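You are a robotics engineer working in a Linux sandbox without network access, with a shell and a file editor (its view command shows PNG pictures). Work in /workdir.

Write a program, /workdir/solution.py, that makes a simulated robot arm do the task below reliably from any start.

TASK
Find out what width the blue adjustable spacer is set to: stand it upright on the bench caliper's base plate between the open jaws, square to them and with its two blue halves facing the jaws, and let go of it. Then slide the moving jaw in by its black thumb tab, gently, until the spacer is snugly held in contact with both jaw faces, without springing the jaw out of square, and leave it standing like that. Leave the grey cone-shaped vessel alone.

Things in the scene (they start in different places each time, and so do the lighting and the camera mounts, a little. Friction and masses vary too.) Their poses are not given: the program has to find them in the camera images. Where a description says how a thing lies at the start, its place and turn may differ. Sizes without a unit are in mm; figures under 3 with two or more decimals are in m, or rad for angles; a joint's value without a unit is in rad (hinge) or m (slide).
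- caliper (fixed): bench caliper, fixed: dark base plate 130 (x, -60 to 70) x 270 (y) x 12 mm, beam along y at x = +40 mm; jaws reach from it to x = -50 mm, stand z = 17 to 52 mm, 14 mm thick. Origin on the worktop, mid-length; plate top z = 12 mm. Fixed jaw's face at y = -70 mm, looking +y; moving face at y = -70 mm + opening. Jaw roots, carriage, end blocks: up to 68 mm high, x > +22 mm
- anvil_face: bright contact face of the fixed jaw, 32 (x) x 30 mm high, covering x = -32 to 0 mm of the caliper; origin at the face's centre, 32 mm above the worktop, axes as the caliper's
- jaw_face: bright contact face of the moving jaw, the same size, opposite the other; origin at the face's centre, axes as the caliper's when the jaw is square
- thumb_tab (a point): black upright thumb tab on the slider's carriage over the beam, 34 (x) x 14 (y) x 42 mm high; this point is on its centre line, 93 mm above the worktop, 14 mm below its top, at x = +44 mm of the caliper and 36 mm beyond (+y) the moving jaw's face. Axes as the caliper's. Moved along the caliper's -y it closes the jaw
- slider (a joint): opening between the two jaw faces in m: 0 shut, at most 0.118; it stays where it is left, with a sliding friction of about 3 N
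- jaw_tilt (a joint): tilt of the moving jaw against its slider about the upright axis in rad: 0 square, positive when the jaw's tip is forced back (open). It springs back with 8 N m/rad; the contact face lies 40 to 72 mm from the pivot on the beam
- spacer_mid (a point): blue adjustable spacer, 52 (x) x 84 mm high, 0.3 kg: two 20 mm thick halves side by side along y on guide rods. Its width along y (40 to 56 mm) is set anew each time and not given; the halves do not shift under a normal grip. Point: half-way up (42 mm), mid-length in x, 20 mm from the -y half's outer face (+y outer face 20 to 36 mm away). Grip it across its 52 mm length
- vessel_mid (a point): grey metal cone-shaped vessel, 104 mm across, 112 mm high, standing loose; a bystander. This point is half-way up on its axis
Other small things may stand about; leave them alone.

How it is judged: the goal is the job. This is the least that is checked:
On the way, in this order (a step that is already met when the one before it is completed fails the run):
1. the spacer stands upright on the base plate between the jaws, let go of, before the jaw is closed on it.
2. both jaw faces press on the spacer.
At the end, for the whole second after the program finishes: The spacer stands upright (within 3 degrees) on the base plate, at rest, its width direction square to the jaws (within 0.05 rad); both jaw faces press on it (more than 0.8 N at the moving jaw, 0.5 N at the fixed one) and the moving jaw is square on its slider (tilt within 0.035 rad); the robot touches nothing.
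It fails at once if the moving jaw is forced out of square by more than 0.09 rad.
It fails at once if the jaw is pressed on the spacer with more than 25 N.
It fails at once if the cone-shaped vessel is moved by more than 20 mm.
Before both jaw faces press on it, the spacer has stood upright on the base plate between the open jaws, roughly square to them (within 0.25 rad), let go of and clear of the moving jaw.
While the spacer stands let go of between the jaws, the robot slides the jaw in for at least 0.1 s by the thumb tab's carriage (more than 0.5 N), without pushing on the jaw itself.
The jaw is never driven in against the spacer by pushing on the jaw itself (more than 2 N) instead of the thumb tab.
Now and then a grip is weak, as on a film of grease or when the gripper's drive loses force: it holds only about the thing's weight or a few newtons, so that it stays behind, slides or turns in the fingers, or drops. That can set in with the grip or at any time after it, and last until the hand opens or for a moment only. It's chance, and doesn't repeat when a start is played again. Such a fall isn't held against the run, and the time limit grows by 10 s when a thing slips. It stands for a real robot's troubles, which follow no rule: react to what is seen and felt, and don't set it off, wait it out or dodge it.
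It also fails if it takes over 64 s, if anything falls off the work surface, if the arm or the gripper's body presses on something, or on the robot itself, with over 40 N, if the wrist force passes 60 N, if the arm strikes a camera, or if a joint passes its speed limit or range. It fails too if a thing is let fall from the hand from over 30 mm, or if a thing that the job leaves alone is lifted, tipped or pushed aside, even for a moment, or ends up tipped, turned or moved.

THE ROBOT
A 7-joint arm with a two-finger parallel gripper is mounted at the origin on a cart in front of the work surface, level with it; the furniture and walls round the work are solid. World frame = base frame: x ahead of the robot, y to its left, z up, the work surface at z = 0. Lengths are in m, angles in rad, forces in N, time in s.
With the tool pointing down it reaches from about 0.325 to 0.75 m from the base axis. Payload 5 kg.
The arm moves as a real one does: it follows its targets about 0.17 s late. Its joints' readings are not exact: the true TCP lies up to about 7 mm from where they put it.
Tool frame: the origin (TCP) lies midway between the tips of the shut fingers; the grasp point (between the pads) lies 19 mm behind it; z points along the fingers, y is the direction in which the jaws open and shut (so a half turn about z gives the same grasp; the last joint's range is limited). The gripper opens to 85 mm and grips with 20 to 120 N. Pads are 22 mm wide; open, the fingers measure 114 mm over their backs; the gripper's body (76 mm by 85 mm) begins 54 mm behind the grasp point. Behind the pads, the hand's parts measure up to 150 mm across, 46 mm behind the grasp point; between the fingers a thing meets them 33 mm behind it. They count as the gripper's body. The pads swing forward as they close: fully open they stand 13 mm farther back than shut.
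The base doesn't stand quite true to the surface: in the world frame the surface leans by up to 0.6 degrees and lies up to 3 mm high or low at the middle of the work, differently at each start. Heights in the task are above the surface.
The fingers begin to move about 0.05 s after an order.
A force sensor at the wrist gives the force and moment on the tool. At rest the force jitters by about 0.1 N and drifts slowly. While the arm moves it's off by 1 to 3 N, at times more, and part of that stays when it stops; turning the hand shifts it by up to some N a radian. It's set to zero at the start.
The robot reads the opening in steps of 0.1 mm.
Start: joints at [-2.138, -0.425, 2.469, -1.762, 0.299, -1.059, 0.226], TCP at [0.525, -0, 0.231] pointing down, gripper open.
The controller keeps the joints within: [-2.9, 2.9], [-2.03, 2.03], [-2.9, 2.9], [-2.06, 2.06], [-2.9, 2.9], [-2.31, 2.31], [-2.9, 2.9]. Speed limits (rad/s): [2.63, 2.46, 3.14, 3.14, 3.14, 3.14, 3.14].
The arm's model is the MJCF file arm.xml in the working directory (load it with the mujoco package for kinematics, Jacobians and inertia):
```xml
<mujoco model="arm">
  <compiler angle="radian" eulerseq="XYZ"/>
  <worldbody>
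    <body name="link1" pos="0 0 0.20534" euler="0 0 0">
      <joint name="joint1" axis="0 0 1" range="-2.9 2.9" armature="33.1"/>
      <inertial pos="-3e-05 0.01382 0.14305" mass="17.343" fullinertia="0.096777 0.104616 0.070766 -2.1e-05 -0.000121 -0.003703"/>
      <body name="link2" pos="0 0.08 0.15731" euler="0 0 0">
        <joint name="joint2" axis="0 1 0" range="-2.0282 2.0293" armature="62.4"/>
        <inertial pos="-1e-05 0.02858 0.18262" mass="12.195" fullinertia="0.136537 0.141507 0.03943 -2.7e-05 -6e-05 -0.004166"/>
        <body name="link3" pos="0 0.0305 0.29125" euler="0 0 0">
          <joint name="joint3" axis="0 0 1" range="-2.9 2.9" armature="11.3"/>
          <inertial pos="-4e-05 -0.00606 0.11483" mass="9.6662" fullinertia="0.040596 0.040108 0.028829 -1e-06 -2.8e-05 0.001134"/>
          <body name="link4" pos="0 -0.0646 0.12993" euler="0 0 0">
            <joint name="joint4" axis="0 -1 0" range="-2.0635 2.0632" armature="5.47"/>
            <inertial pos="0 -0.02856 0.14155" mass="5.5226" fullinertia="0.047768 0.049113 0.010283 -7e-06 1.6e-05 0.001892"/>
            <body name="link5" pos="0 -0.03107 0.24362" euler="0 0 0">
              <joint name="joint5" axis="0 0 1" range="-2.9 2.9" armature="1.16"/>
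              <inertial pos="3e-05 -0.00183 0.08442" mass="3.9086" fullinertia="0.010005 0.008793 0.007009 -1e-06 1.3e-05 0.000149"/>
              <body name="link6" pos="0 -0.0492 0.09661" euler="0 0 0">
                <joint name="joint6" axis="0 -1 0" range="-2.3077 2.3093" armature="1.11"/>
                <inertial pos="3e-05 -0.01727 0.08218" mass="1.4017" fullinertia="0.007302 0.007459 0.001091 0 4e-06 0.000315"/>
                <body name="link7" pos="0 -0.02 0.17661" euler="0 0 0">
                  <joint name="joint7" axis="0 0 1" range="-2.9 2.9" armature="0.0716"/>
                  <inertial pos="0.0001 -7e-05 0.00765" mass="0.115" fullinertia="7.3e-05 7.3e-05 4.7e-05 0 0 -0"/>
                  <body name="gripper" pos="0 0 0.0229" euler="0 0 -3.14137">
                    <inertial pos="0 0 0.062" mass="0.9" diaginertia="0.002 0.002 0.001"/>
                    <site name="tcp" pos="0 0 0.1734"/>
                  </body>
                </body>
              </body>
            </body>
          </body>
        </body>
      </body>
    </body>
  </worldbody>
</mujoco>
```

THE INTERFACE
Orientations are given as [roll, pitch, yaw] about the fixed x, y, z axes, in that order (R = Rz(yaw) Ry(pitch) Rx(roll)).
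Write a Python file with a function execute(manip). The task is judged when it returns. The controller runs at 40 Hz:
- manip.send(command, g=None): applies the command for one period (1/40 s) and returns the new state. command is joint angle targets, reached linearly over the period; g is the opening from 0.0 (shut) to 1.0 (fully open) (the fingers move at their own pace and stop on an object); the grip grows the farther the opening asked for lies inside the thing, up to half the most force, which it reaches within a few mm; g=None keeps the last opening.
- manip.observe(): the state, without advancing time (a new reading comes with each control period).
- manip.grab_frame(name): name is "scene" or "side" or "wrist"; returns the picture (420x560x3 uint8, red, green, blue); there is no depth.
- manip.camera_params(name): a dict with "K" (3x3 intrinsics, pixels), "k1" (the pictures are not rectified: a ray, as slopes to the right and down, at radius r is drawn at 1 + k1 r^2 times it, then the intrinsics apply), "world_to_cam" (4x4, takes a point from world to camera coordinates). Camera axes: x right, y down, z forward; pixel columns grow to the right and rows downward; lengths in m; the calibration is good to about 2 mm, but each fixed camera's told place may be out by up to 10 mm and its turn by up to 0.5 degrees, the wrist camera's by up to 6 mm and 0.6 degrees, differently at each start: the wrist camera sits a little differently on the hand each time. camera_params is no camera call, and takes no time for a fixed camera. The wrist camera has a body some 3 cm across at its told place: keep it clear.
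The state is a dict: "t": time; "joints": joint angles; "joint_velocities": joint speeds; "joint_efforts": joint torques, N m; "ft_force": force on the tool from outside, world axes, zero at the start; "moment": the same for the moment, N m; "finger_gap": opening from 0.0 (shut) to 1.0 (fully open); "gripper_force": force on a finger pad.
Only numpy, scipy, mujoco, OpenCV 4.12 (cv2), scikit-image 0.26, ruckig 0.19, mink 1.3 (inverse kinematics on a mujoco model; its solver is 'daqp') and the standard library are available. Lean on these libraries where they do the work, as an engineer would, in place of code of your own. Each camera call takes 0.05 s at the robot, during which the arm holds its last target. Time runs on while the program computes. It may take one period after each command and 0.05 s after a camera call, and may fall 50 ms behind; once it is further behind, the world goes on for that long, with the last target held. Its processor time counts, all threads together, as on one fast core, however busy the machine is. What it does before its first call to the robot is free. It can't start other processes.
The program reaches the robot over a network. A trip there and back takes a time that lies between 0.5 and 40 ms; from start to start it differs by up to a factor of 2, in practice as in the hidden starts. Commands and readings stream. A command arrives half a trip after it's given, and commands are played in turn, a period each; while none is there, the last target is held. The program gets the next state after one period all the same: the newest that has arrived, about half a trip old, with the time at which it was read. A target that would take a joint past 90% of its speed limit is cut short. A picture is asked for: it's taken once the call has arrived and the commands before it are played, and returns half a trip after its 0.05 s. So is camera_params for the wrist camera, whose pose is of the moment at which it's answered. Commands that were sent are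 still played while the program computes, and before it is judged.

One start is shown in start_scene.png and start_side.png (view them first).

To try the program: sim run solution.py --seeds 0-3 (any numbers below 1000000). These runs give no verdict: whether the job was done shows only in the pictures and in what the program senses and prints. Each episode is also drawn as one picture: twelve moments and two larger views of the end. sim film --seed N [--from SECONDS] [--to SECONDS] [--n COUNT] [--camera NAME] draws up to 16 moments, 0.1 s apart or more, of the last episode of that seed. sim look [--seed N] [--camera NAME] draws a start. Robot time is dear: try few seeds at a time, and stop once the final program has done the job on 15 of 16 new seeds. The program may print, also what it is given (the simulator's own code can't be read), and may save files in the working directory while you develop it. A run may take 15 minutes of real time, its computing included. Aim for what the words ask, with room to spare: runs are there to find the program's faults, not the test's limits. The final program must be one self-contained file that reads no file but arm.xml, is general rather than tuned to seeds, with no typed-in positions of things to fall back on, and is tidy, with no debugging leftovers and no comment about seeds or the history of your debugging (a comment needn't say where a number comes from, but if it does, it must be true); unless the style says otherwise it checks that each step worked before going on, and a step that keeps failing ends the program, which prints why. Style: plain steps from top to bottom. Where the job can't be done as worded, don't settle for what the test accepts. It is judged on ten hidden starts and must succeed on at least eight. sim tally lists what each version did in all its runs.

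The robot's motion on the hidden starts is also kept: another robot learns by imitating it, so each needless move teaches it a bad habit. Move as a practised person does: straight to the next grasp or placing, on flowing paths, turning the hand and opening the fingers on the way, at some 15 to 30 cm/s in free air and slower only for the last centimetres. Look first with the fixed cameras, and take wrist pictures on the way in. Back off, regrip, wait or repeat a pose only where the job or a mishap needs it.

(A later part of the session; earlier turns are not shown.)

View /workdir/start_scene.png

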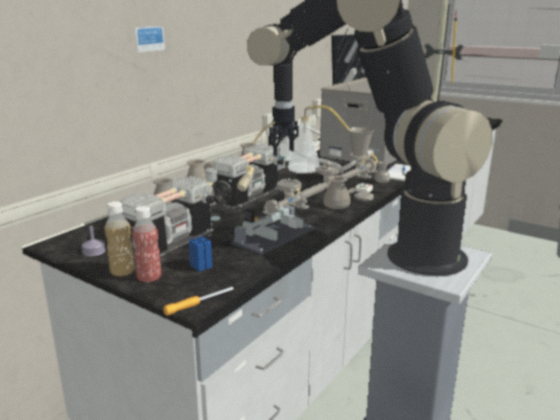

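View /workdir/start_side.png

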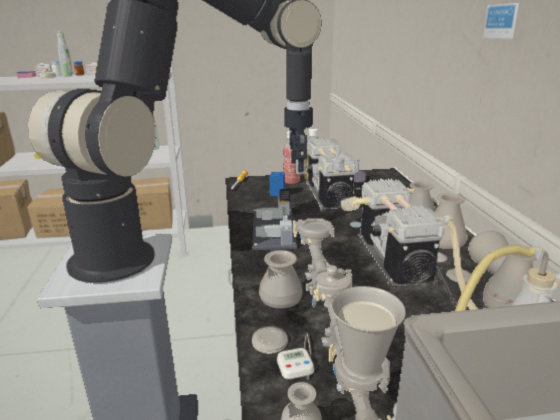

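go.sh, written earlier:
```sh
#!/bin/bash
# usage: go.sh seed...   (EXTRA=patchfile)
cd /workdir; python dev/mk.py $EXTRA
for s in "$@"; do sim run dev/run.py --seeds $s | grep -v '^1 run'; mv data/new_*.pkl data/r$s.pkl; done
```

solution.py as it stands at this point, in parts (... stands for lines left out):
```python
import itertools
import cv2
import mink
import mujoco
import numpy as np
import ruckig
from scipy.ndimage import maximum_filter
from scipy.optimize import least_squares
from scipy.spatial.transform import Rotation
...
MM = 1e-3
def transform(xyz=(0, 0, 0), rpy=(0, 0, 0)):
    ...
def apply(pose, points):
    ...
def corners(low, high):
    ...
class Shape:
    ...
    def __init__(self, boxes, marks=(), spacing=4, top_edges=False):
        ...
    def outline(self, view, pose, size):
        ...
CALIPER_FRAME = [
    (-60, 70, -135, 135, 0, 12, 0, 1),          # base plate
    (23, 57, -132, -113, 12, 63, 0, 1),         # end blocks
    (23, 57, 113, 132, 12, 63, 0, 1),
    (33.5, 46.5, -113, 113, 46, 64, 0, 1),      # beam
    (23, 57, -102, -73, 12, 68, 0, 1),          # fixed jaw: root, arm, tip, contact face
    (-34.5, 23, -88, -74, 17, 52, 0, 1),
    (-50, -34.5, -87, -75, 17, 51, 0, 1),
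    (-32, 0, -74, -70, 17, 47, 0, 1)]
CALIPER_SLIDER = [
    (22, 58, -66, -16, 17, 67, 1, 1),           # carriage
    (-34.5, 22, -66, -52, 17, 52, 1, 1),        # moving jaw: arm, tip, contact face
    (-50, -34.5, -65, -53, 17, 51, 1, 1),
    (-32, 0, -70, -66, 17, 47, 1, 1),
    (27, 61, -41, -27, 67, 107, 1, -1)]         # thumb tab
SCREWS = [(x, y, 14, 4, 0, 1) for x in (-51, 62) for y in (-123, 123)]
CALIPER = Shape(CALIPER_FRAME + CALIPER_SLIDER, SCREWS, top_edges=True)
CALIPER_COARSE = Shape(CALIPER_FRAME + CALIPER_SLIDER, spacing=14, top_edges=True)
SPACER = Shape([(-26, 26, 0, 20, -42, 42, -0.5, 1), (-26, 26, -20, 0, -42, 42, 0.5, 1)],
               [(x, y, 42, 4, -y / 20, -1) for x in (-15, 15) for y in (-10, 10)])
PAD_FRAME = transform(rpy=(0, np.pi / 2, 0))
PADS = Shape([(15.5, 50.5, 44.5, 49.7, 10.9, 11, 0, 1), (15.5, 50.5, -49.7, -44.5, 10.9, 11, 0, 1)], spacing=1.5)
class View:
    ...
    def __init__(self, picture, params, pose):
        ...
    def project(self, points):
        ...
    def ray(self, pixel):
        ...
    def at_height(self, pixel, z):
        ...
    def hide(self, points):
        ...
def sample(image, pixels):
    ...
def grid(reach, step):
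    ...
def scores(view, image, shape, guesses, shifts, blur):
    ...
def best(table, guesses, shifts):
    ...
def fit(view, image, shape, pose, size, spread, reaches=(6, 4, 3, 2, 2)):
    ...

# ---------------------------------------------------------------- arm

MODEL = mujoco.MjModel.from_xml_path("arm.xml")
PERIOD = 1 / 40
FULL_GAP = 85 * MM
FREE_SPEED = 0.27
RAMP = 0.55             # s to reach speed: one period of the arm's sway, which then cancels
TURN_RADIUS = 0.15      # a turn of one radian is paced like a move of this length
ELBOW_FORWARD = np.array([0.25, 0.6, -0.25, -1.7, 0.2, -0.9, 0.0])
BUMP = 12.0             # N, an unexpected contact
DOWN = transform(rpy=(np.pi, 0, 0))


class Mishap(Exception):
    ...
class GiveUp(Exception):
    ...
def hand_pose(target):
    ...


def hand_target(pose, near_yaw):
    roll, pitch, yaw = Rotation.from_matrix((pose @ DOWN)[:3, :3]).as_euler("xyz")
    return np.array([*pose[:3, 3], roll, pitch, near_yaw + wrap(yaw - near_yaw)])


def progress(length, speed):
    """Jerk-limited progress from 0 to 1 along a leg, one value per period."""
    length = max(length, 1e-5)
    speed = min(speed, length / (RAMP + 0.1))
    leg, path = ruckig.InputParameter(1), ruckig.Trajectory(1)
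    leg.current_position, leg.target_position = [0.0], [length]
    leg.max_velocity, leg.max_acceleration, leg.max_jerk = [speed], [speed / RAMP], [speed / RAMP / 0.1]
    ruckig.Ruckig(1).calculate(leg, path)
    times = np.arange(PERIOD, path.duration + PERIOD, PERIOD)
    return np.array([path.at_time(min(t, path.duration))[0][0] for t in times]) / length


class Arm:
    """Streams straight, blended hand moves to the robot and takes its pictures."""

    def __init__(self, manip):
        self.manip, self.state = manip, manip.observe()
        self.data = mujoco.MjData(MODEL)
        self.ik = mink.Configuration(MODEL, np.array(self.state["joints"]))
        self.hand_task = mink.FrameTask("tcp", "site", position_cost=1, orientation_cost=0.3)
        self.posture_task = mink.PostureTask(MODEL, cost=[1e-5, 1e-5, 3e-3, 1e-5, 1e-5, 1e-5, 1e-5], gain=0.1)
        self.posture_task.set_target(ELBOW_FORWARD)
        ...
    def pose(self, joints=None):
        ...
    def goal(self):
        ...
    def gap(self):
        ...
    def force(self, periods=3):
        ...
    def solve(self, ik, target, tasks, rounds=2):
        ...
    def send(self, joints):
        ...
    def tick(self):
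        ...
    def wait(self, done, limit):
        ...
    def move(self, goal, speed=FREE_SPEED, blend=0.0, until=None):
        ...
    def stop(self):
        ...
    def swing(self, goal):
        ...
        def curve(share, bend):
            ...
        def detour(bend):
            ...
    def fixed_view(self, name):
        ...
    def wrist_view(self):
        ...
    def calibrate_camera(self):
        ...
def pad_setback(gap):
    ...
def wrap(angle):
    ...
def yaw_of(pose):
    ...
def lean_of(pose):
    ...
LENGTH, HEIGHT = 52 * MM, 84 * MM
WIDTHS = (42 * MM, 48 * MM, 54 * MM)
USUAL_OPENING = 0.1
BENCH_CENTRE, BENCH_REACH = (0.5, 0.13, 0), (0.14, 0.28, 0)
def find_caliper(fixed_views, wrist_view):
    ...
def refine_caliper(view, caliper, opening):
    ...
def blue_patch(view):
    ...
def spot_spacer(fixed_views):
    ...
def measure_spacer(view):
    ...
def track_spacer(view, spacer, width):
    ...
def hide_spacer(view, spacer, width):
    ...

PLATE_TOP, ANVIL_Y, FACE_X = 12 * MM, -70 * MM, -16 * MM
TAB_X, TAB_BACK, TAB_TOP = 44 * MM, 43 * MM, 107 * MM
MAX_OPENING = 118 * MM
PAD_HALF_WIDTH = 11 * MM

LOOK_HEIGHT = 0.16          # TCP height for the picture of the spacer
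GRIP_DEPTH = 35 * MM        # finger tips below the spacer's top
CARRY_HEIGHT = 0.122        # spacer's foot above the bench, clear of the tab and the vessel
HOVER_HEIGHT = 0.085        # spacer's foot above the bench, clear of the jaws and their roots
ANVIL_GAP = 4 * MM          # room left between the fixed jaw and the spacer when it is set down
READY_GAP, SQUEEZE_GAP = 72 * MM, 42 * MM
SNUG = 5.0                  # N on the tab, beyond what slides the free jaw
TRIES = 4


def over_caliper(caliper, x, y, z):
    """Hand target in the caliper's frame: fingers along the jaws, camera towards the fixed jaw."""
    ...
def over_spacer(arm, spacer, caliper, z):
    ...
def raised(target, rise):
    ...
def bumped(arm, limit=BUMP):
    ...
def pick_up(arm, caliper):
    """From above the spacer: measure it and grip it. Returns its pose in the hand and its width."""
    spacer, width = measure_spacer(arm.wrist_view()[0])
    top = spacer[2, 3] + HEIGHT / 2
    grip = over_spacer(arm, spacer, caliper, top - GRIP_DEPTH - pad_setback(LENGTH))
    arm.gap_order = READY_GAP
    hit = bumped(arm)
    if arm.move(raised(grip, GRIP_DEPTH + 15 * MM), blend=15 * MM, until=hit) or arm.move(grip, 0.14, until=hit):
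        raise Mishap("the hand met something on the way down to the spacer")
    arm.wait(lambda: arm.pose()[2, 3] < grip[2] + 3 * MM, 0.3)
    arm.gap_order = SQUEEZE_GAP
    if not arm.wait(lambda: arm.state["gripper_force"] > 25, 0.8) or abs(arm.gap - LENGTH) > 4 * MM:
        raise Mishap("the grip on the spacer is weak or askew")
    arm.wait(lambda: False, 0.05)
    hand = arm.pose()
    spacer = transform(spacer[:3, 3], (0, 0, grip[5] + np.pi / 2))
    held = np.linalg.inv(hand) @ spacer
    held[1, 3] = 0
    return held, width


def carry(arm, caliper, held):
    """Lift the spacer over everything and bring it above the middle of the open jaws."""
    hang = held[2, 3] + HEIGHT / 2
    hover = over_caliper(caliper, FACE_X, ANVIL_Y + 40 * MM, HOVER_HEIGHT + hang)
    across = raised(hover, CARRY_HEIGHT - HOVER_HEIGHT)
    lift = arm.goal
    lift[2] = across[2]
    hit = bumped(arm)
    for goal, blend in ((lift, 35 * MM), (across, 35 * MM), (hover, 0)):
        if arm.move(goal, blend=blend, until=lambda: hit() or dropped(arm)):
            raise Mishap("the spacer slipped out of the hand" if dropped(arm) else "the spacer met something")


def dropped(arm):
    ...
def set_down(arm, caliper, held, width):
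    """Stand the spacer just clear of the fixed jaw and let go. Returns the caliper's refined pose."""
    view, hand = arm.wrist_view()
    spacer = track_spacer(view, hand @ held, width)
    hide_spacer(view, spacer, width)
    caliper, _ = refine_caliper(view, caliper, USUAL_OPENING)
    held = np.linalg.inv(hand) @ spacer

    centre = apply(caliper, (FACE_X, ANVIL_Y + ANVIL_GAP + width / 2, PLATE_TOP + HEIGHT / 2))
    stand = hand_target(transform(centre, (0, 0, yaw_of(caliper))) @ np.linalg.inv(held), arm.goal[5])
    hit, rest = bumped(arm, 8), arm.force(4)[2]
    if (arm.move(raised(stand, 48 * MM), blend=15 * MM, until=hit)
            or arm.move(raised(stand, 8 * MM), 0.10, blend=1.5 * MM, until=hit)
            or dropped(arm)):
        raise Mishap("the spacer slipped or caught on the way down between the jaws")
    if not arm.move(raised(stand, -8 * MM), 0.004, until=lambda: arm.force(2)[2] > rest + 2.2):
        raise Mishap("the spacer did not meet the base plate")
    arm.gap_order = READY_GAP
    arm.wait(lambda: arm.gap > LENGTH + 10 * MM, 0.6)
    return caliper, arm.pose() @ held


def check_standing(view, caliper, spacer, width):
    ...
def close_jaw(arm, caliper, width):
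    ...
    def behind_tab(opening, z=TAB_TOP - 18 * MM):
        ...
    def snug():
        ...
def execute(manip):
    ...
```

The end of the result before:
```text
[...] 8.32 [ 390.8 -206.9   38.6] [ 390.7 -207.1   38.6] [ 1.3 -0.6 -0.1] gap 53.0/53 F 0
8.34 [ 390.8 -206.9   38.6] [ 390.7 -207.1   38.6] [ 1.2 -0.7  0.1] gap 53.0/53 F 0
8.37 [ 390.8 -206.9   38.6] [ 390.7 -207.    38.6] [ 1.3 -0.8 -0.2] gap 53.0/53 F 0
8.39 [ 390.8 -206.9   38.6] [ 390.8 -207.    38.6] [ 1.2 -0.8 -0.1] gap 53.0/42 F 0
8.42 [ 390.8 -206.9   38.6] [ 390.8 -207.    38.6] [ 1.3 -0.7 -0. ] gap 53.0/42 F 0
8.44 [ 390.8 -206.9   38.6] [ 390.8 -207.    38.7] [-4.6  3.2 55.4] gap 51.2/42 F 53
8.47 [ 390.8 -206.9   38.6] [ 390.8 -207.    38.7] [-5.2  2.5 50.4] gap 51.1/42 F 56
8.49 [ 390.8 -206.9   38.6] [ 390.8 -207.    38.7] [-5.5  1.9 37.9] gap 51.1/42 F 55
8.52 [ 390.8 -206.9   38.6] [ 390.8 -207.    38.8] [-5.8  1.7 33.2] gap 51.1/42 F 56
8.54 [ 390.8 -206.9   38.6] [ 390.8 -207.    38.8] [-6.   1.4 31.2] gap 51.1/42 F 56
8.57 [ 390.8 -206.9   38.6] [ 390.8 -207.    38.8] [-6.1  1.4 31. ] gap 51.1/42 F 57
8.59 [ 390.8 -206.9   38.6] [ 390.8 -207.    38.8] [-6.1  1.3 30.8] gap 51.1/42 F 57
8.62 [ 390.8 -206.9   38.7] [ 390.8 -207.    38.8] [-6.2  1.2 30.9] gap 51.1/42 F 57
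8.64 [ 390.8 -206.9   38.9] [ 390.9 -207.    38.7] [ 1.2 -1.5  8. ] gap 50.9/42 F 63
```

```bash
cd /workdir; python - <<'E'
s=open('solution.py').read()
a=s.index('def progress(');b=s.index('class Arm')
s=s[:a]+'''def progress(length, speed):
    """Jerk-limited progress from 0 to 1 along a leg, one value per period.

    Either the ramp or, on a short leg, the whole push lasts one sway of the arm, so little sway is left.
    """
    length = max(length, 1e-5)
    ramp = SWAY if speed > 0.05 and length > speed * (SWAY + 0.1) else 0.15
    speed = min(speed, length / SWAY)
    leg, path = ruckig.InputParameter(1), ruckig.Trajectory(1)
    leg.current_position, leg.target_position = [0.0], [length]
    leg.max_velocity, leg.max_acceleration, leg.max_jerk = [speed], [speed / ramp], [speed / ramp / 0.1]
    ruckig.Ruckig(1).calculate(leg, path)
    times = np.arange(PERIOD, path.duration + PERIOD, PERIOD)
    return np.array([path.at_time(min(t, path.duration))[0][0] for t in times]) / length


'''+s[b:]
s=s.replace("RAMP = 0.55             # s to reach speed: one period of the arm's sway, which then cancels","SWAY = 0.57             # s, period of the arm's sway")
s=s.replace('''    arm.gap_order = SQUEEZE_GAP
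    if not arm.wait(lambda: arm.state["gripper_force"] > 25, 0.8) or abs(arm.gap - LENGTH) > 4 * MM:
        raise Mishap("the grip on the spacer is weak or askew")
    arm.wait(lambda: False, 0.05)
''','''    # The pads swing forward as they squeeze; a rising hand keeps them from pressing the spacer down.
    arm.move(raised(grip, 9 * MM), 0.016, blend=8.3 * MM)
    arm.gap_order = SQUEEZE_GAP
    if not arm.wait(lambda: arm.state["gripper_force"] > 25, 0.6) or abs(arm.gap - LENGTH) > 4 * MM:
        raise Mishap("the grip on the spacer is weak or askew")
''')
s=s.replace("GRIP_DEPTH = 35 * MM ","GRIP_DEPTH = 36 * MM ").replace("ANVIL_GAP = 4 * MM","ANVIL_GAP = 5 * MM")
s=s.replace("arm.wait(lambda: arm.pose()[2, 3] < grip[2] + 3 * MM, 0.3)\n    #","#")
s=s.replace("raised(stand, 48 * MM), blend=15 * MM","raised(stand, 46 * MM), blend=7 * MM").replace("raised(stand, 8 * MM), 0.10, blend=1.5 * MM","raised(stand, 8 * MM), 0.10, blend=0.5 * MM")
s=s.replace('''    if not arm.move(raised(stand, -8 * MM), 0.004,''','''    # With the grip eased, the pads slide on the spacer before they can press it hard on the plate.
    arm.gap_order = LIGHT_GAP
    if not arm.move(raised(stand, -8 * MM), 0.005,''')
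s=s.replace("READY_GAP, SQUEEZE_GAP = 72 * MM, 42 * MM","READY_GAP, LIGHT_GAP, SQUEEZE_GAP = 72 * MM, 51.5 * MM, 42 * MM")
s=s.replace("    hit = bumped(arm)\n    for goal","    hit = bumped(arm)\n    for goal")
open('solution.py','w').write(s)
E
dev/go.sh 0; python dev/show.py 0; python dev/show.py 0 4.5 5.6 1;python dev/show.py 0 8.5 30 3
```

View /workdir/a.png

```text
seed 0: ran (21.0 s, 0.52 s of it while the program computed)
  peaks (forces smoothed over 0.04 s; joint_speed as a share of its limit): {'wrist_N': 17.81, 'joint_speed': 0.63}
  printed:
    0.05338892700006515 0.05045036184646616 0.05432820125164346
seed 0 drawn, picture: /workdir/pics/film_18_0.png
      fit PADS 0.88;
find_caliper    0.22-0.51 [454.5 240.5 0.0|0.000 0.000 -0.320]
spot_spacer     0.51-0.51 [377.5 -210.2 40.8|0.000 0.000 0.698]      fit SPACER 0.96;      fit SPACER 0.96;      fit SPACER 0.96;      fit SPACER 0.96;
measure_spacer  3.07-3.12 [390.9 -206.9 36.5|0.004 -0.010 0.627] 0.0534
pick_up         2.88-4.94 [-0.9 0.0 4.2|-3.139 -0.003 -1.572] 0.0534
carry           4.94-8.14       fit SPACER 0.82;      fit SPACER 0.82;
track_spacer    8.24-8.24 [430.3 217.4 130.6|0.001 -0.008 -0.321]      fit CALIPER 0.71;
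refine_caliper  8.24-8.29 [455.4 231.3 -3.5|0.000 -0.003 -0.281] 0.0869
set_down        8.14-11.17 [455.4 231.3 -3.5|0.000 -0.003 -0.281] [429.2 199.0 52.7|0.000 -0.000 -0.281]      fit SPACER 0.65;      fit SPACER 0.65;
track_spacer    11.22-11.22 [429.2 198.9 53.4|0.010 -0.006 -0.289]
check_standing  11.22-11.22 [429.2 198.9 53.4|0.010 -0.006 -0.289]
close_jaw       11.22-19.49 0.0505      fit SPACER 0.89;      fit SPACER 0.88;
track_spacer    19.65-19.65 [427.6 193.8 50.0|0.006 -0.007 -0.288]
check_standing  19.65-19.65 [427.6 193.8 50.0|0.006 -0.007 -0.288]      fit CALIPER 0.71;
refine_caliper  19.65-19.70 [455.4 230.5 -3.6|0.001 -0.002 -0.278] 0.0543
4.52 [ 390.9 -206.9   37.7] [ 390.3 -206.6   43.1] [ 1.3 -1.  -0.5] gap 72.1/72 F 0
4.54 [ 390.9 -206.9   37.7] [ 390.  -206.6   41.4] [ 1.5 -0.5 -0.6] gap 72.1/72 F 0
4.57 [ 390.9 -206.9   37.7] [ 389.7 -206.6   39.9] [ 1.5 -0.8 -0.9] gap 72.1/72 F 0
4.59 [ 390.9 -206.9   37.7] [ 389.4 -206.6   38.7] [ 1.3 -0.9 -0.9] gap 72.1/72 F 0
4.62 [ 390.9 -206.9   37.8] [ 389.3 -206.6   37.8] [ 0.9 -1.  -0.6] gap 72.1/72 F 0
4.64 [ 390.9 -206.9   37.9] [ 389.2 -206.6   37.2] [ 1.1 -1.  -0.6] gap 72.1/72 F 0
4.67 [ 390.9 -206.9   38. ] [ 389.3 -206.6   36.9] [ 0.9 -1.1 -0.7] gap 72.1/72 F 0
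4.69 [ 390.9 -206.9   38.3] [ 389.4 -206.7   36.9] [ 0.8 -1.  -0.3] gap 72.1/72 F 0
4.72 [ 390.9 -206.9   38.5] [ 389.7 -206.7   37. ] [ 1.  -0.9 -0.1] gap 72.1/72 F 0
4.74 [ 390.9 -206.9   38.9] [ 390.  -206.8   37.2] [ 1.1 -1.1 -0.1] gap 72.1/42 F 0
4.77 [ 390.9 -206.9   39.3] [ 390.3 -206.8   37.6] [ 0.9 -1.3 -0.3] gap 72.1/42 F 0
4.79 [ 390.9 -206.9   39.7] [ 390.6 -206.9   38. ] [ 1.  -1.1 -0.6] gap 69.6/42 F 0
4.82 [ 390.9 -206.9   40.1] [ 390.9 -206.9   38.4] [ 1.2 -1.  -0.5] gap 66.3/42 F 0
4.84 [ 390.9 -206.9   40.4] [ 391.3 -207.    38.9] [ 1.2 -1.  -0.2] gap 62.7/42 F 0
4.87 [ 390.9 -206.9   40.8] [ 391.6 -207.1   39.4] [ 1.2 -1.2 -0.1] gap 59.1/42 F 0
4.89 [ 390.9 -206.9   41.2] [ 391.9 -207.2   39.9] [ 0.2 -1.7 -0.1] gap 55.5/42 F 0
4.92 [ 390.9 -206.9   41.6] [ 392.  -207.1   40.3] [ 0.6 -1.1  0.8] gap 51.7/42 F 1
4.94 [ 390.9 -206.9   42. ] [ 392.1 -207.1   40.7] [ 0.3  0.3 -3.5] gap 50.9/42 F 63
4.97 [ 390.9 -206.9   42.5] [ 392.  -207.1   41.1] [ 1.1 -0.8 -2.7] gap 50.9/42 F 63
4.99 [ 390.9 -206.9   43.1] [ 391.9 -207.1   41.5] [ 1.2 -0.8 -3.5] gap 50.9/42 F 63
5.02 [ 390.9 -206.9   44.2] [ 391.9 -207.1   41.8] [ 1.5 -1.1 -3.1] gap 50.9/42 F 63
5.04 [ 390.9 -206.9   46. ] [ 391.7 -207.1   42.1] [ 1.2 -1.1 -3.3] gap 50.9/42 F 63
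5.07 [ 390.9 -206.9   48.6] [ 391.5 -207.1   42.4] [ 1.5 -1.1 -3.6] gap 50.9/42 F 63
5.09 [ 390.9 -206.9   52.1] [ 391.2 -207.1   42.8] [ 1.3 -0.9 -3.7] gap 50.9/42 F 63
5.12 [ 390.9 -206.9   56.4] [ 390.8 -207.    43.2] [ 1.1 -1.  -3.8] gap 50.9/42 F 63
5.14 [ 390.9 -206.9   61.5] [ 390.3 -206.9   43.9] [ 0.9 -1.4 -4.7] gap 50.9/42 F 63
5.17 [ 390.9 -206.9   66.9] [ 389.5 -206.8   44.9] [ 1.  -1.9 -4.4] gap 50.9/42 F 63
5.19 [ 390.9 -206.9   72.5] [ 388.7 -206.7   46.4] [ 0.8 -1.9 -4.3] gap 50.9/42 F 63
5.22 [ 390.9 -206.9   78.1] [ 387.8 -206.6   48.4] [ 1.5 -1.5 -4.3] gap 50.9/42 F 63
5.24 [ 390.9 -206.9   83.7] [ 387.2 -206.4   51.1] [ 1.2 -1.4 -4.6] gap 50.9/42 F 63
5.27 [ 390.9 -206.9   89.2] [ 386.8 -206.4   54.6] [ 1.3 -1.7 -4.5] gap 50.9/42 F 63
5.29 [ 390.9 -206.9   94.6] [ 386.7 -206.4   58.6] [ 1.4 -1.3 -4.7] gap 50.9/42 F 63
5.32 [ 390.9 -206.9  100. ] [ 386.9 -206.4   63.3] [ 1.4 -0.9 -5.3] gap 50.9/42 F 63
5.34 [ 390.9 -206.9  105.3] [ 387.3 -206.4   68.4] [ 1.  -0.8 -3.7] gap 50.9/42 F 63
5.37 [ 390.9 -206.9  110.6] [ 387.8 -206.5   73.9] [ 0.8 -0.9 -3.4] gap 50.9/42 F 63
5.39 [ 390.9 -206.9  116. ] [ 388.5 -206.6   79.7] [ 1.  -0.3 -4.2] gap 50.9/42 F 63
5.42 [ 390.9 -206.9  121.3] [ 389.1 -206.7   85.7] [ 0.8 -0.5 -4.3] gap 50.9/42 F 63
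5.44 [ 390.9 -206.9  126.6] [ 389.8 -206.8   91.7] [ 1.2 -1.1 -2.8] gap 50.9/42 F 63
5.47 [ 390.9 -206.9  131.9] [ 390.3 -206.8   97.7] [ 0.8 -0.9 -2.9] gap 50.9/42 F 63
5.49 [ 390.9 -206.9  137.3] [ 390.8 -206.9  103.6] [ 1.2 -1.6 -2.4] gap 50.9/42 F 63
5.52 [ 390.9 -206.8  142.6] [ 391.2 -207.   109.5] [ 0.8 -1.8 -1.9] gap 50.9/42 F 63
5.54 [ 390.9 -206.8  147.9] [ 391.5 -207.   115.3] [ 1.3 -0.7 -2.2] gap 50.9/42 F 63
5.57 [ 390.9 -206.5  152.9] [ 391.7 -207.   120.9] [ 0.9 -1.6 -2.3] gap 50.9/42 F 63
5.59 [ 391.  -206.1  157.4] [ 391.8 -207.   126.4] [ 0.5 -0.4 -2.3] gap 50.9/42 F 63
8.54 [429.6 212.9 123.9] [430.2 216.9 130.8] [ 1.2 -2.4 -2.5] gap 50.9/42 F 63
8.62 [429.5 210.3 119.6] [430.2 216.1 128.9] [ 1.2 -3.1 -2.9] gap 50.9/42 F 63
8.69 [429.3 207.8 115.2] [430.  213.9 125.3] [ 1.1 -2.6 -2.7] gap 50.9/42 F 63
8.77 [429.1 205.3 110.9] [429.7 211.  120.6] [ 2.  -2.6 -3.2] gap 50.9/42 F 63
8.84 [429.  202.8 106.5] [429.3 207.9 115.5] [ 0.9 -2.5 -3.2] gap 50.9/42 F 63
8.92 [428.8 200.4 102.2] [429.  205.  110.6] [ 1.  -2.7 -2.6] gap 50.9/42 F 63
8.99 [428.7 198.6  98.4] [428.8 202.5 106.2] [ 1.  -3.2 -2.4] gap 50.9/42 F 63
9.07 [428.7 198.   94.5] [428.7 200.3 102.3] [ 0.7 -3.3 -2.9] gap 50.9/42 F 63
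9.14 [428.7 197.9  89.7] [428.8 198.8  98.7] [ 1.5 -2.8 -2.7] gap 50.9/42 F 63
9.22 [428.7 197.9  84.7] [429.1 198.3  95. ] [ 1.  -3.2 -3. ] gap 50.9/42 F 63
9.29 [428.7 197.9  79.7] [429.2 198.3  90.7] [ 1.7 -2.8 -3. ] gap 50.9/42 F 63
9.37 [428.7 197.9  74.7] [429.  198.3  85.7] [ 1.5 -2.4 -3.1] gap 50.9/42 F 63
9.44 [428.7 197.9  69.7] [428.7 198.2  80.4] [ 0.9 -2.3 -2.4] gap 50.9/42 F 63
9.52 [428.7 197.9  64.9] [428.4 198.1  75. ] [ 1.  -2.6 -3.4] gap 50.9/42 F 63
9.59 [428.7 197.9  61.4] [428.3 198.   69.8] [ 1.7 -2.8 -2.6] gap 50.9/42 F 63
9.67 [428.7 197.9  60.1] [428.3 197.8  65.2] [ 1.2 -3.2 -2.6] gap 50.9/51 F 63
9.74 [428.7 197.9  60. ] [428.  197.4  61.7] [ 1.3 -2.8 -3.4] gap 51.5/51 F 16
9.82 [428.7 197.9  59.8] [427.9 197.3  59.9] [ 1.4 -2.8 -3.3] gap 51.5/51 F 15
9.89 [428.7 197.9  59.5] [428.2 197.5  59.7] [ 1.  -2.9 -2.8] gap 51.5/51 F 15
9.97 [428.7 197.9  59.1] [428.7 197.9  59.9] [ 0.9 -2.9 -2.9] gap 51.5/51 F 15
10.04 [428.7 197.9  58.7] [429.  198.2  60.1] [ 1.  -2.7 -2.7] gap 51.5/51 F 15
10.12 [428.7 197.9  58.3] [429.1 198.3  60. ] [ 1.3 -2.7 -2.8] gap 51.5/51 F 15
10.19 [428.7 197.9  58. ] [429.2 198.4  59.7] [ 1.3 -2.5 -2.6] gap 51.5/51 F 15
10.27 [428.7 197.9  57.6] [429.1 198.3  59.2] [ 1.1 -2.8 -2.9] gap 51.5/51 F 15
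10.34 [428.7 197.9  57.2] [428.9 198.2  58.5] [ 1.2 -2.9 -2.9] gap 51.5/51 F 15
10.42 [428.7 197.9  56.8] [428.7 198.   57.8] [ 1.2 -2.6 -2.7] gap 51.5/51 F 15
10.49 [428.7 197.9  56.5] [428.6 197.9  57.2] [ 1.3 -2.6 -3.1] gap 51.5/51 F 15
10.57 [428.7 197.9  56.1] [428.6 197.9  56.8] [ 1.2 -2.6 -2.9] gap 51.5/51 F 15
10.64 [428.7 197.9  55.7] [428.6 197.9  56.4] [ 1.3 -2.8 -3. ] gap 51.5/51 F 15
10.72 [428.7 197.9  55.3] [428.7 197.9  56.1] [ 1.3 -2.6 -2.5] gap 51.5/51 F 15
10.79 [428.7 197.9  55. ] [428.7 198.   55.8] [ 1.  -2.7 -2.7] gap 51.5/51 F 15
10.87 [428.7 197.9  54.6] [428.7 198.   55.5] [ 1.1 -2.6 -2.7] gap 51.5/51 F 15
10.94 [428.7 197.9  54.2] [428.7 198.   55. ] [ 1.3 -2.6 -2.9] gap 51.5/51 F 15
11.02 [428.7 197.9  53.8] [428.7 198.   54.7] [-1.  -3.8  8.9] gap 51.5/51 F 16
11.09 [428.7 198.   54.7] [428.6 197.9  54.4] [ 0.8 -2.8 -0.6] gap 54.0/72 F 0
11.17 [428.7 198.   54.7] [428.7 198.   54.4] [ 1.  -2.6 -0.1] gap 64.6/72 F 0
11.29 [428.7 198.   55.2] [428.7 198.   54.4] [ 1.1 -2.7 -0.2] gap 71.9/72 F 0
11.37 [428.7 198.   58.6] [428.7 198.   54.4] [ 1.  -2.7 -0.2] gap 72.1/72 F 0
11.44 [428.7 198.   65.7] [428.1 197.8  55. ] [ 1.3 -2.8 -1.1] gap 72.1/72 F 0
11.52 [428.7 198.   74. ] [427.  196.7  57.7] [ 1.  -2.9 -1.1] gap 72.1/72 F 0
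11.59 [428.7 198.   82.3] [426.9 196.4  63.7] [ 0.9 -2.4 -0.4] gap 72.1/72 F 0
11.67 [428.7 198.   90.6] [427.9 197.   72.4] [ 1.2 -3.2 -0.1] gap 72.1/72 F 0
11.74 [428.7 198.   98.9] [429.1 197.7  82.1] [ 1.7 -3.9  0. ] gap 72.1/72 F 0
11.82 [428.7 198.  107.1] [429.8 198.3  91.6] [ 0.8 -3.   0.2] gap 72.1/72 F 0
11.89 [429.4 198.9 114. ] [429.8 198.6 100.1] [ 1.7 -3.3 -0.5] gap 69.6/0 F 0
11.97 [434.7 205.6 117.2] [429.8 198.9 107.7] [ 1.1 -3.2 -0.5] gap 59.1/0 F 0
12.04 [445.4 219.2 117.6] [432.  201.5 114.5] [ 0.2 -3.7 -0.3] gap 48.0/0 F 0
12.12 [457.9 235.  117.6] [438.7 209.2 120.1] [ 0.9 -3.8  0.5] gap 36.5/0 F 0
12.19 [470.5 250.9 117.6] [448.9 221.2 123.3] [ 1.1 -3.6  0.5] gap 25.2/0 F 0
12.27 [483.  266.8 117.6] [460.2 235.1 123.3] [ 0.8 -2.2 -0.1] gap 14.0/0 F 0
12.34 [495.6 282.7 117.6] [471.2 249.9 121.2] [ 1.2 -2.   0.3] gap 2.8/0 F 0
12.42 [508.1 298.6 117.6] [482.6 265.  119.1] [ 0.1 -1.6 -0.2] gap 0.0/0 F 0
12.49 [519.5 313.  117.6] [494.6 280.5 118. ] [ 0.7 -1.4 -0.4] gap 0.0/0 F 0
12.57 [526.  321.2 117.6] [506.8 295.9 117.7] [ 1.5 -0.6  0.2] gap 0.0/0 F 0
12.64 [527.3 322.9 116.4] [516.8 308.7 116.2] [ 1.6 -1.2  0.7] gap 0.0/0 F 0
12.72 [527.3 322.9 113.3] [522.2 315.9 112.8] [ 1.6 -2.1 -0.3] gap 0.0/0 F 0
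12.79 [527.3 322.9 109.2] [524.1 318.8 109.6] [ 1.5 -1.9 -0.6] gap 0.0/0 F 0
12.87 [527.3 322.9 105. ] [524.7 320.1 108.7] [ 1.1 -2.8 -0.2] gap 0.0/0 F 0
12.94 [527.3 322.9 100.8] [526.4 321.8 109.3] [ 1.3 -3.   0.3] gap 0.0/0 F 0
13.02 [527.4 322.9  96.6] [528.4 323.6 109. ] [ 1.9 -3.   0.4] gap 0.0/0 F 0
13.09 [527.4 322.9  92.4] [529.1 324.2 106.3] [ 1.6 -2.3  0.5] gap 0.0/0 F 0
13.17 [527.4 322.9  88.5] [528.7 323.9 101.1] [ 0.9 -2.6  0.6] gap 0.0/0 F 0
13.24 [527.2 322.4  86.2] [528.  323.2  94.9] [ 1.  -2.6 -0.5] gap 0.0/0 F 0
13.32 [526.7 320.5  85.6] [527.1 322.4  89.1] [ 1.2 -2.8 -0.2] gap 0.0/0 F 0
13.39 [525.8 317.5  85.6] [526.1 321.3  85.1] [ 1.5 -2.5 -0.4] gap 0.0/0 F 0
13.47 [524.9 314.2  85.6] [525.1 319.9  83.5] [ 0.6 -2.1 -0.3] gap 0.0/0 F 0
13.54 [524.  311.   85.6] [524.3 317.8  83.7] [ 1.  -1.8 -0.4] gap 0.0/0 F 0
13.62 [523.  307.7  85.6] [524.2 315.1  85.2] [ 1.1 -2.4 -0.6] gap 0.0/0 F 0
13.69 [522.1 304.5  85.6] [524.1 312.1  86.8] [ 1.4 -2.3  0.1] gap 0.0/0 F 0
13.77 [521.1 301.3  85.6] [523.7 308.8  87.5] [ 1.3 -2.6  0.4] gap 0.0/0 F 0
13.84 [520.2 298.   85.6] [522.8 305.4  87.3] [ 1.  -2.8  0.3] gap 0.0/0 F 0
13.92 [519.3 294.8  85.6] [521.9 302.2  86.7] [1.9 0.3 3.5] gap -0.0/0 F 2
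13.99 [518.3 291.5  85.6] [520.7 298.9  86. ] [2.8 0.6 3.9] gap -0.0/0 F 2
14.07 [517.4 288.3  85.6] [519.5 295.5  85.5] [3.6 0.6 3.3] gap -0.0/0 F 2
14.14 [516.5 285.   85.6] [518.4 292.2  85.4] [4.  0.5 2.4] gap -0.0/0 F 2
14.22 [515.5 281.8  85.6] [517.5 288.9  85.4] [ 4.4 -0.1 -1.8] gap -0.0/0 F 2
14.29 [514.6 278.6  85.6] [516.4 285.6  85.5] [ 4.2  0.2 -2.5] gap -0.0/0 F 2
14.37 [513.6 275.3  85.6] [515.5 282.4  85.5] [ 3.8  0.1 -2.9] gap 0.0/0 F 2
14.44 [512.7 272.1  85.6] [514.5 279.1  85.5] [ 3.4  0.3 -4. ] gap 0.0/0 F 2
14.52 [511.8 268.9  85.6] [513.6 275.8  85.5] [ 3.   0.6 -2.5] gap 0.0/0 F 2
14.59 [511.1 266.5  85.6] [512.6 272.6  85.5] [ 2.6  0.5 -3.7] gap 0.0/0 F 2
14.67 [510.8 265.6  85.6] [511.8 269.6  85.6] [ 1.9  0.6 -3.4] gap 0.0/0 F 2
14.74 [510.7 265.2  85.6] [511.2 267.4  85.9] [ 0.8  0.4 -3.2] gap 0.0/0 F 2
14.82 [510.5 264.4  85.6] [511.1 266.2  86.1] [ 0.4  0.9 -2.4] gap 0.0/0 F 2
14.89 [510.2 263.6  85.6] [510.9 265.5  86. ] [0.9 0.5 2.9] gap 0.0/0 F 2
14.97 [510.  262.7  85.6] [510.7 264.8  85.7] [2.2 0.4 3.4] gap -0.0/0 F 2
15.04 [509.7 261.9  85.6] [510.4 263.9  85.4] [2.8 0.1 3. ] gap -0.0/0 F 2
15.12 [509.5 261.   85.6] [510.  263.   85.3] [3.1 0.1 3.1] gap -0.0/0 F 2
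15.19 [509.2 260.1  85.6] [509.7 262.   85.3] [ 3.2  0.2 -0.6] gap -0.0/0 F 2
15.27 [509.  259.4  85.6] [509.5 261.   85.4] [ 3.1 -0.  -3. ] gap -0.0/0 F 2
15.34 [508.9 259.   85.6] [509.2 260.1  85.5] [ 2.5  0.  -3.3] gap 0.0/0 F 2
15.42 [508.9 258.8  85.6] [509.  259.5  85.6] [ 1.9  0.  -3.1] gap 0.0/0 F 2
15.49 [508.8 258.7  85.6] [508.9 259.1  85.7] [ 1.5  0.2 -3.2] gap 0.0/0 F 2
15.57 [508.7 258.4  85.6] [508.8 258.9  85.7] [ 1.7  0.2 -2.8] gap 0.0/0 F 2
15.64 [508.7 258.1  85.6] [508.8 258.7  85.6] [1.9 0.2 0.2] gap 0.0/0 F 2
15.72 [508.6 257.8  85.6] [508.7 258.5  85.6] [1.9 0.5 1.7] gap 0.0/0 F 2
15.79 [508.5 257.5  85.6] [508.7 258.3  85.6] [1.9 0.6 1. ] gap 0.0/0 F 2
15.87 [508.4 257.2  85.6] [508.6 257.9  85.6] [ 1.6  0.6 -0. ] gap 0.0/0 F 2
15.94 [508.3 257.   85.6] [508.5 257.6  85.6] [ 1.5  1.4 -0.6] gap 0.0/0 F 2
16.02 [508.2 256.7  85.6] [508.4 257.3  85.6] [ 1.3  1.4 -0.5] gap 0.0/0 F 2
16.09 [508.2 256.4  85.6] [508.3 257.   85.6] [1.4 1.6 0. ] gap 0.0/0 F 2
16.17 [508.1 256.1  85.6] [508.2 256.8  85.6] [ 1.3  1.4 -0. ] gap 0.0/0 F 2
16.24 [508.  255.8  85.6] [508.2 256.5  85.6] [1.4 1.4 0.1] gap 0.0/0 F 2
16.32 [507.9 255.5  85.6] [508.1 256.2  85.6] [1.2 1.5 0. ] gap 0.0/0 F 2
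16.39 [507.8 255.2  85.6] [508.  255.9  85.6] [1.  1.3 0.1] gap 0.0/0 F 2
16.47 [507.7 254.9  85.6] [507.9 255.6  85.6] [1.1 1.4 0. ] gap 0.0/0 F 2
16.54 [507.7 254.7  85.6] [507.8 255.3  85.6] [ 1.3  1.4 -0.1] gap 0.0/0 F 2
16.62 [507.6 254.4  85.6] [507.7 255.   85.6] [ 1.3  1.4 -0.1] gap 0.0/0 F 2
16.69 [507.5 254.1  85.6] [507.7 254.7  85.6] [ 1.1  1.6 -0.1] gap 0.0/0 F 2
16.77 [507.4 253.8  85.6] [507.6 254.5  85.6] [ 1.1  1.5 -0.2] gap 0.0/0 F 2
16.84 [507.3 253.5  85.6] [507.5 254.2  85.6] [ 1.5  1.5 -0.3] gap 0.0/0 F 2
16.92 [507.2 253.2  85.6] [507.4 253.9  85.6] [ 1.4  1.3 -0.3] gap 0.0/0 F 2
16.99 [507.2 252.9  85.6] [507.3 253.6  85.6] [ 1.4  1.1 -0.2] gap 0.0/0 F 2
17.07 [507.1 252.6  85.6] [507.2 253.3  85.6] [ 1.5  1.7 -0. ] gap 0.0/0 F 2
17.14 [507.  252.3  85.6] [507.2 253.1  85.6] [ 1.3  3.1 -0.4] gap 0.0/0 F 3
17.22 [506.9 252.1  85.6] [507.1 252.9  85.6] [ 1.2  3.9 -1. ] gap 0.0/0 F 3
17.29 [506.8 251.8  85.6] [507.1 252.6  85.6] [ 1.2  4.6 -1.4] gap 0.0/0 F 4
17.37 [506.7 251.5  85.6] [507.  252.4  85.6] [ 1.2  5.6 -1.8] gap 0.0/0 F 4
17.44 [506.7 251.2  85.6] [507.  252.2  85.6] [ 1.2  6.4 -2.3] gap 0.0/0 F 4
17.52 [507.  252.2  85.6] [506.9 252.   85.7] [ 0.9  7.  -3.7] gap 0.0/0 F 5
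17.59 [507.  252.2  85.6] [506.9 252.   85.7] [ 0.6  6.4 -5.7] gap 0.0/0 F 4
17.67 [507.  252.5  85.6] [506.9 252.   85.7] [ 0.6  6.3 -5.7] gap 0.0/0 F 4
17.74 [507.3 253.2  85.6] [506.9 252.   85.7] [ 0.5  6.3 -5.7] gap 0.0/0 F 4
17.82 [507.5 254.2  85.6] [507.  252.1  85.7] [-1.1  2.4 -3.2] gap 0.0/0 F 2
17.89 [507.8 255.2  85.6] [507.4 252.4  85.9] [ 0.5 -0.6 -1.3] gap 0.0/0 F 1
17.97 [508.1 256.3  85.6] [508.  253.   86.1] [ 1.3 -2.7  0.2] gap 0.0/0 F 0
18.04 [508.4 257.3  85.6] [508.4 254.1  86. ] [ 1.6 -2.8  0.2] gap 0.0/0 F 0
18.12 [508.7 258.3  85.6] [508.5 255.3  85.7] [ 1.5 -2.5  0. ] gap 0.0/0 F 0
18.19 [509.  259.2  86. ] [508.5 256.6  85.5] [ 1.  -3.  -0.3] gap 0.0/0 F 0
18.27 [509.1 259.8  88.3] [508.6 257.8  85.4] [ 1.2 -2.8 -0.3] gap 0.0/0 F 0
18.34 [509.2 259.9  93. ] [508.5 258.7  85.9] [ 1.3 -3.  -0.2] gap 0.0/0 F 0
18.42 [509.1 259.9  98.5] [508.3 259.   87.6] [ 0.9 -2.7 -0.1] gap 0.0/0 F 0
18.49 [509.1 259.9 104. ] [508.2 259.   91.3] [ 1.3 -2.6 -0.3] gap 0.0/0 F 0
18.57 [509.1 259.9 109.6] [508.5 259.4  96.9] [ 1.  -2.3  0.1] gap 0.0/0 F 0
18.64 [509.1 259.9 115.1] [509.1 259.9 103.6] [ 0.9 -2.  -0.2] gap 0.0/0 F 0
18.72 [509.  259.9 120.7] [509.5 260.3 110.1] [ 1.2 -2.6  0. ] gap 0.0/0 F 0
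18.79 [507.5 259.1 126.3] [509.6 260.4 116. ] [ 1.6 -2.3  0.5] gap 0.0/0 F 0
18.87 [503.5 257.  131.2] [509.  259.9 121. ] [ 1.5 -2.2 -0.2] gap 0.0/0 F 0
18.94 [498.1 254.2 135.2] [507.5 258.7 125.4] [ 2.1 -2.2  0. ] gap 0.0/0 F 0
19.02 [492.6 251.3 139. ] [503.4 256.3 129. ] [ 1.6 -3.  -0.5] gap 0.0/0 F 0
19.09 [487.1 248.5 142.8] [497.8 253.5 133.3] [ 1.2 -3.  -0.7] gap 0.0/0 F 0
19.17 [481.6 245.6 146.6] [492.4 251.2 138.4] [ 1.  -2.6  0.3] gap 0.0/0 F 0
19.24 [476.1 242.8 150.4] [487.6 249.  143.5] [ 0.5 -2.3  0.3] gap 0.0/0 F 0
19.32 [471.  240.1 153.9] [482.4 246.5 147.8] [ 0.9 -3.  -0.2] gap 0.0/0 F 0
19.39 [468.  238.6 156. ] [477.  243.7 151.5] [ 1.1 -2.7 -0.4] gap 0.0/0 F 0
19.47 [467.3 238.2 156.5] [472.5 241.3 154.6] [ 0.7 -2.8 -0. ] gap 0.0/0 F 0
19.54 [467.3 238.2 156.5] [469.9 240.1 157.2] [ 1.3 -2.6  0.5] gap 0.0/0 F 0
```

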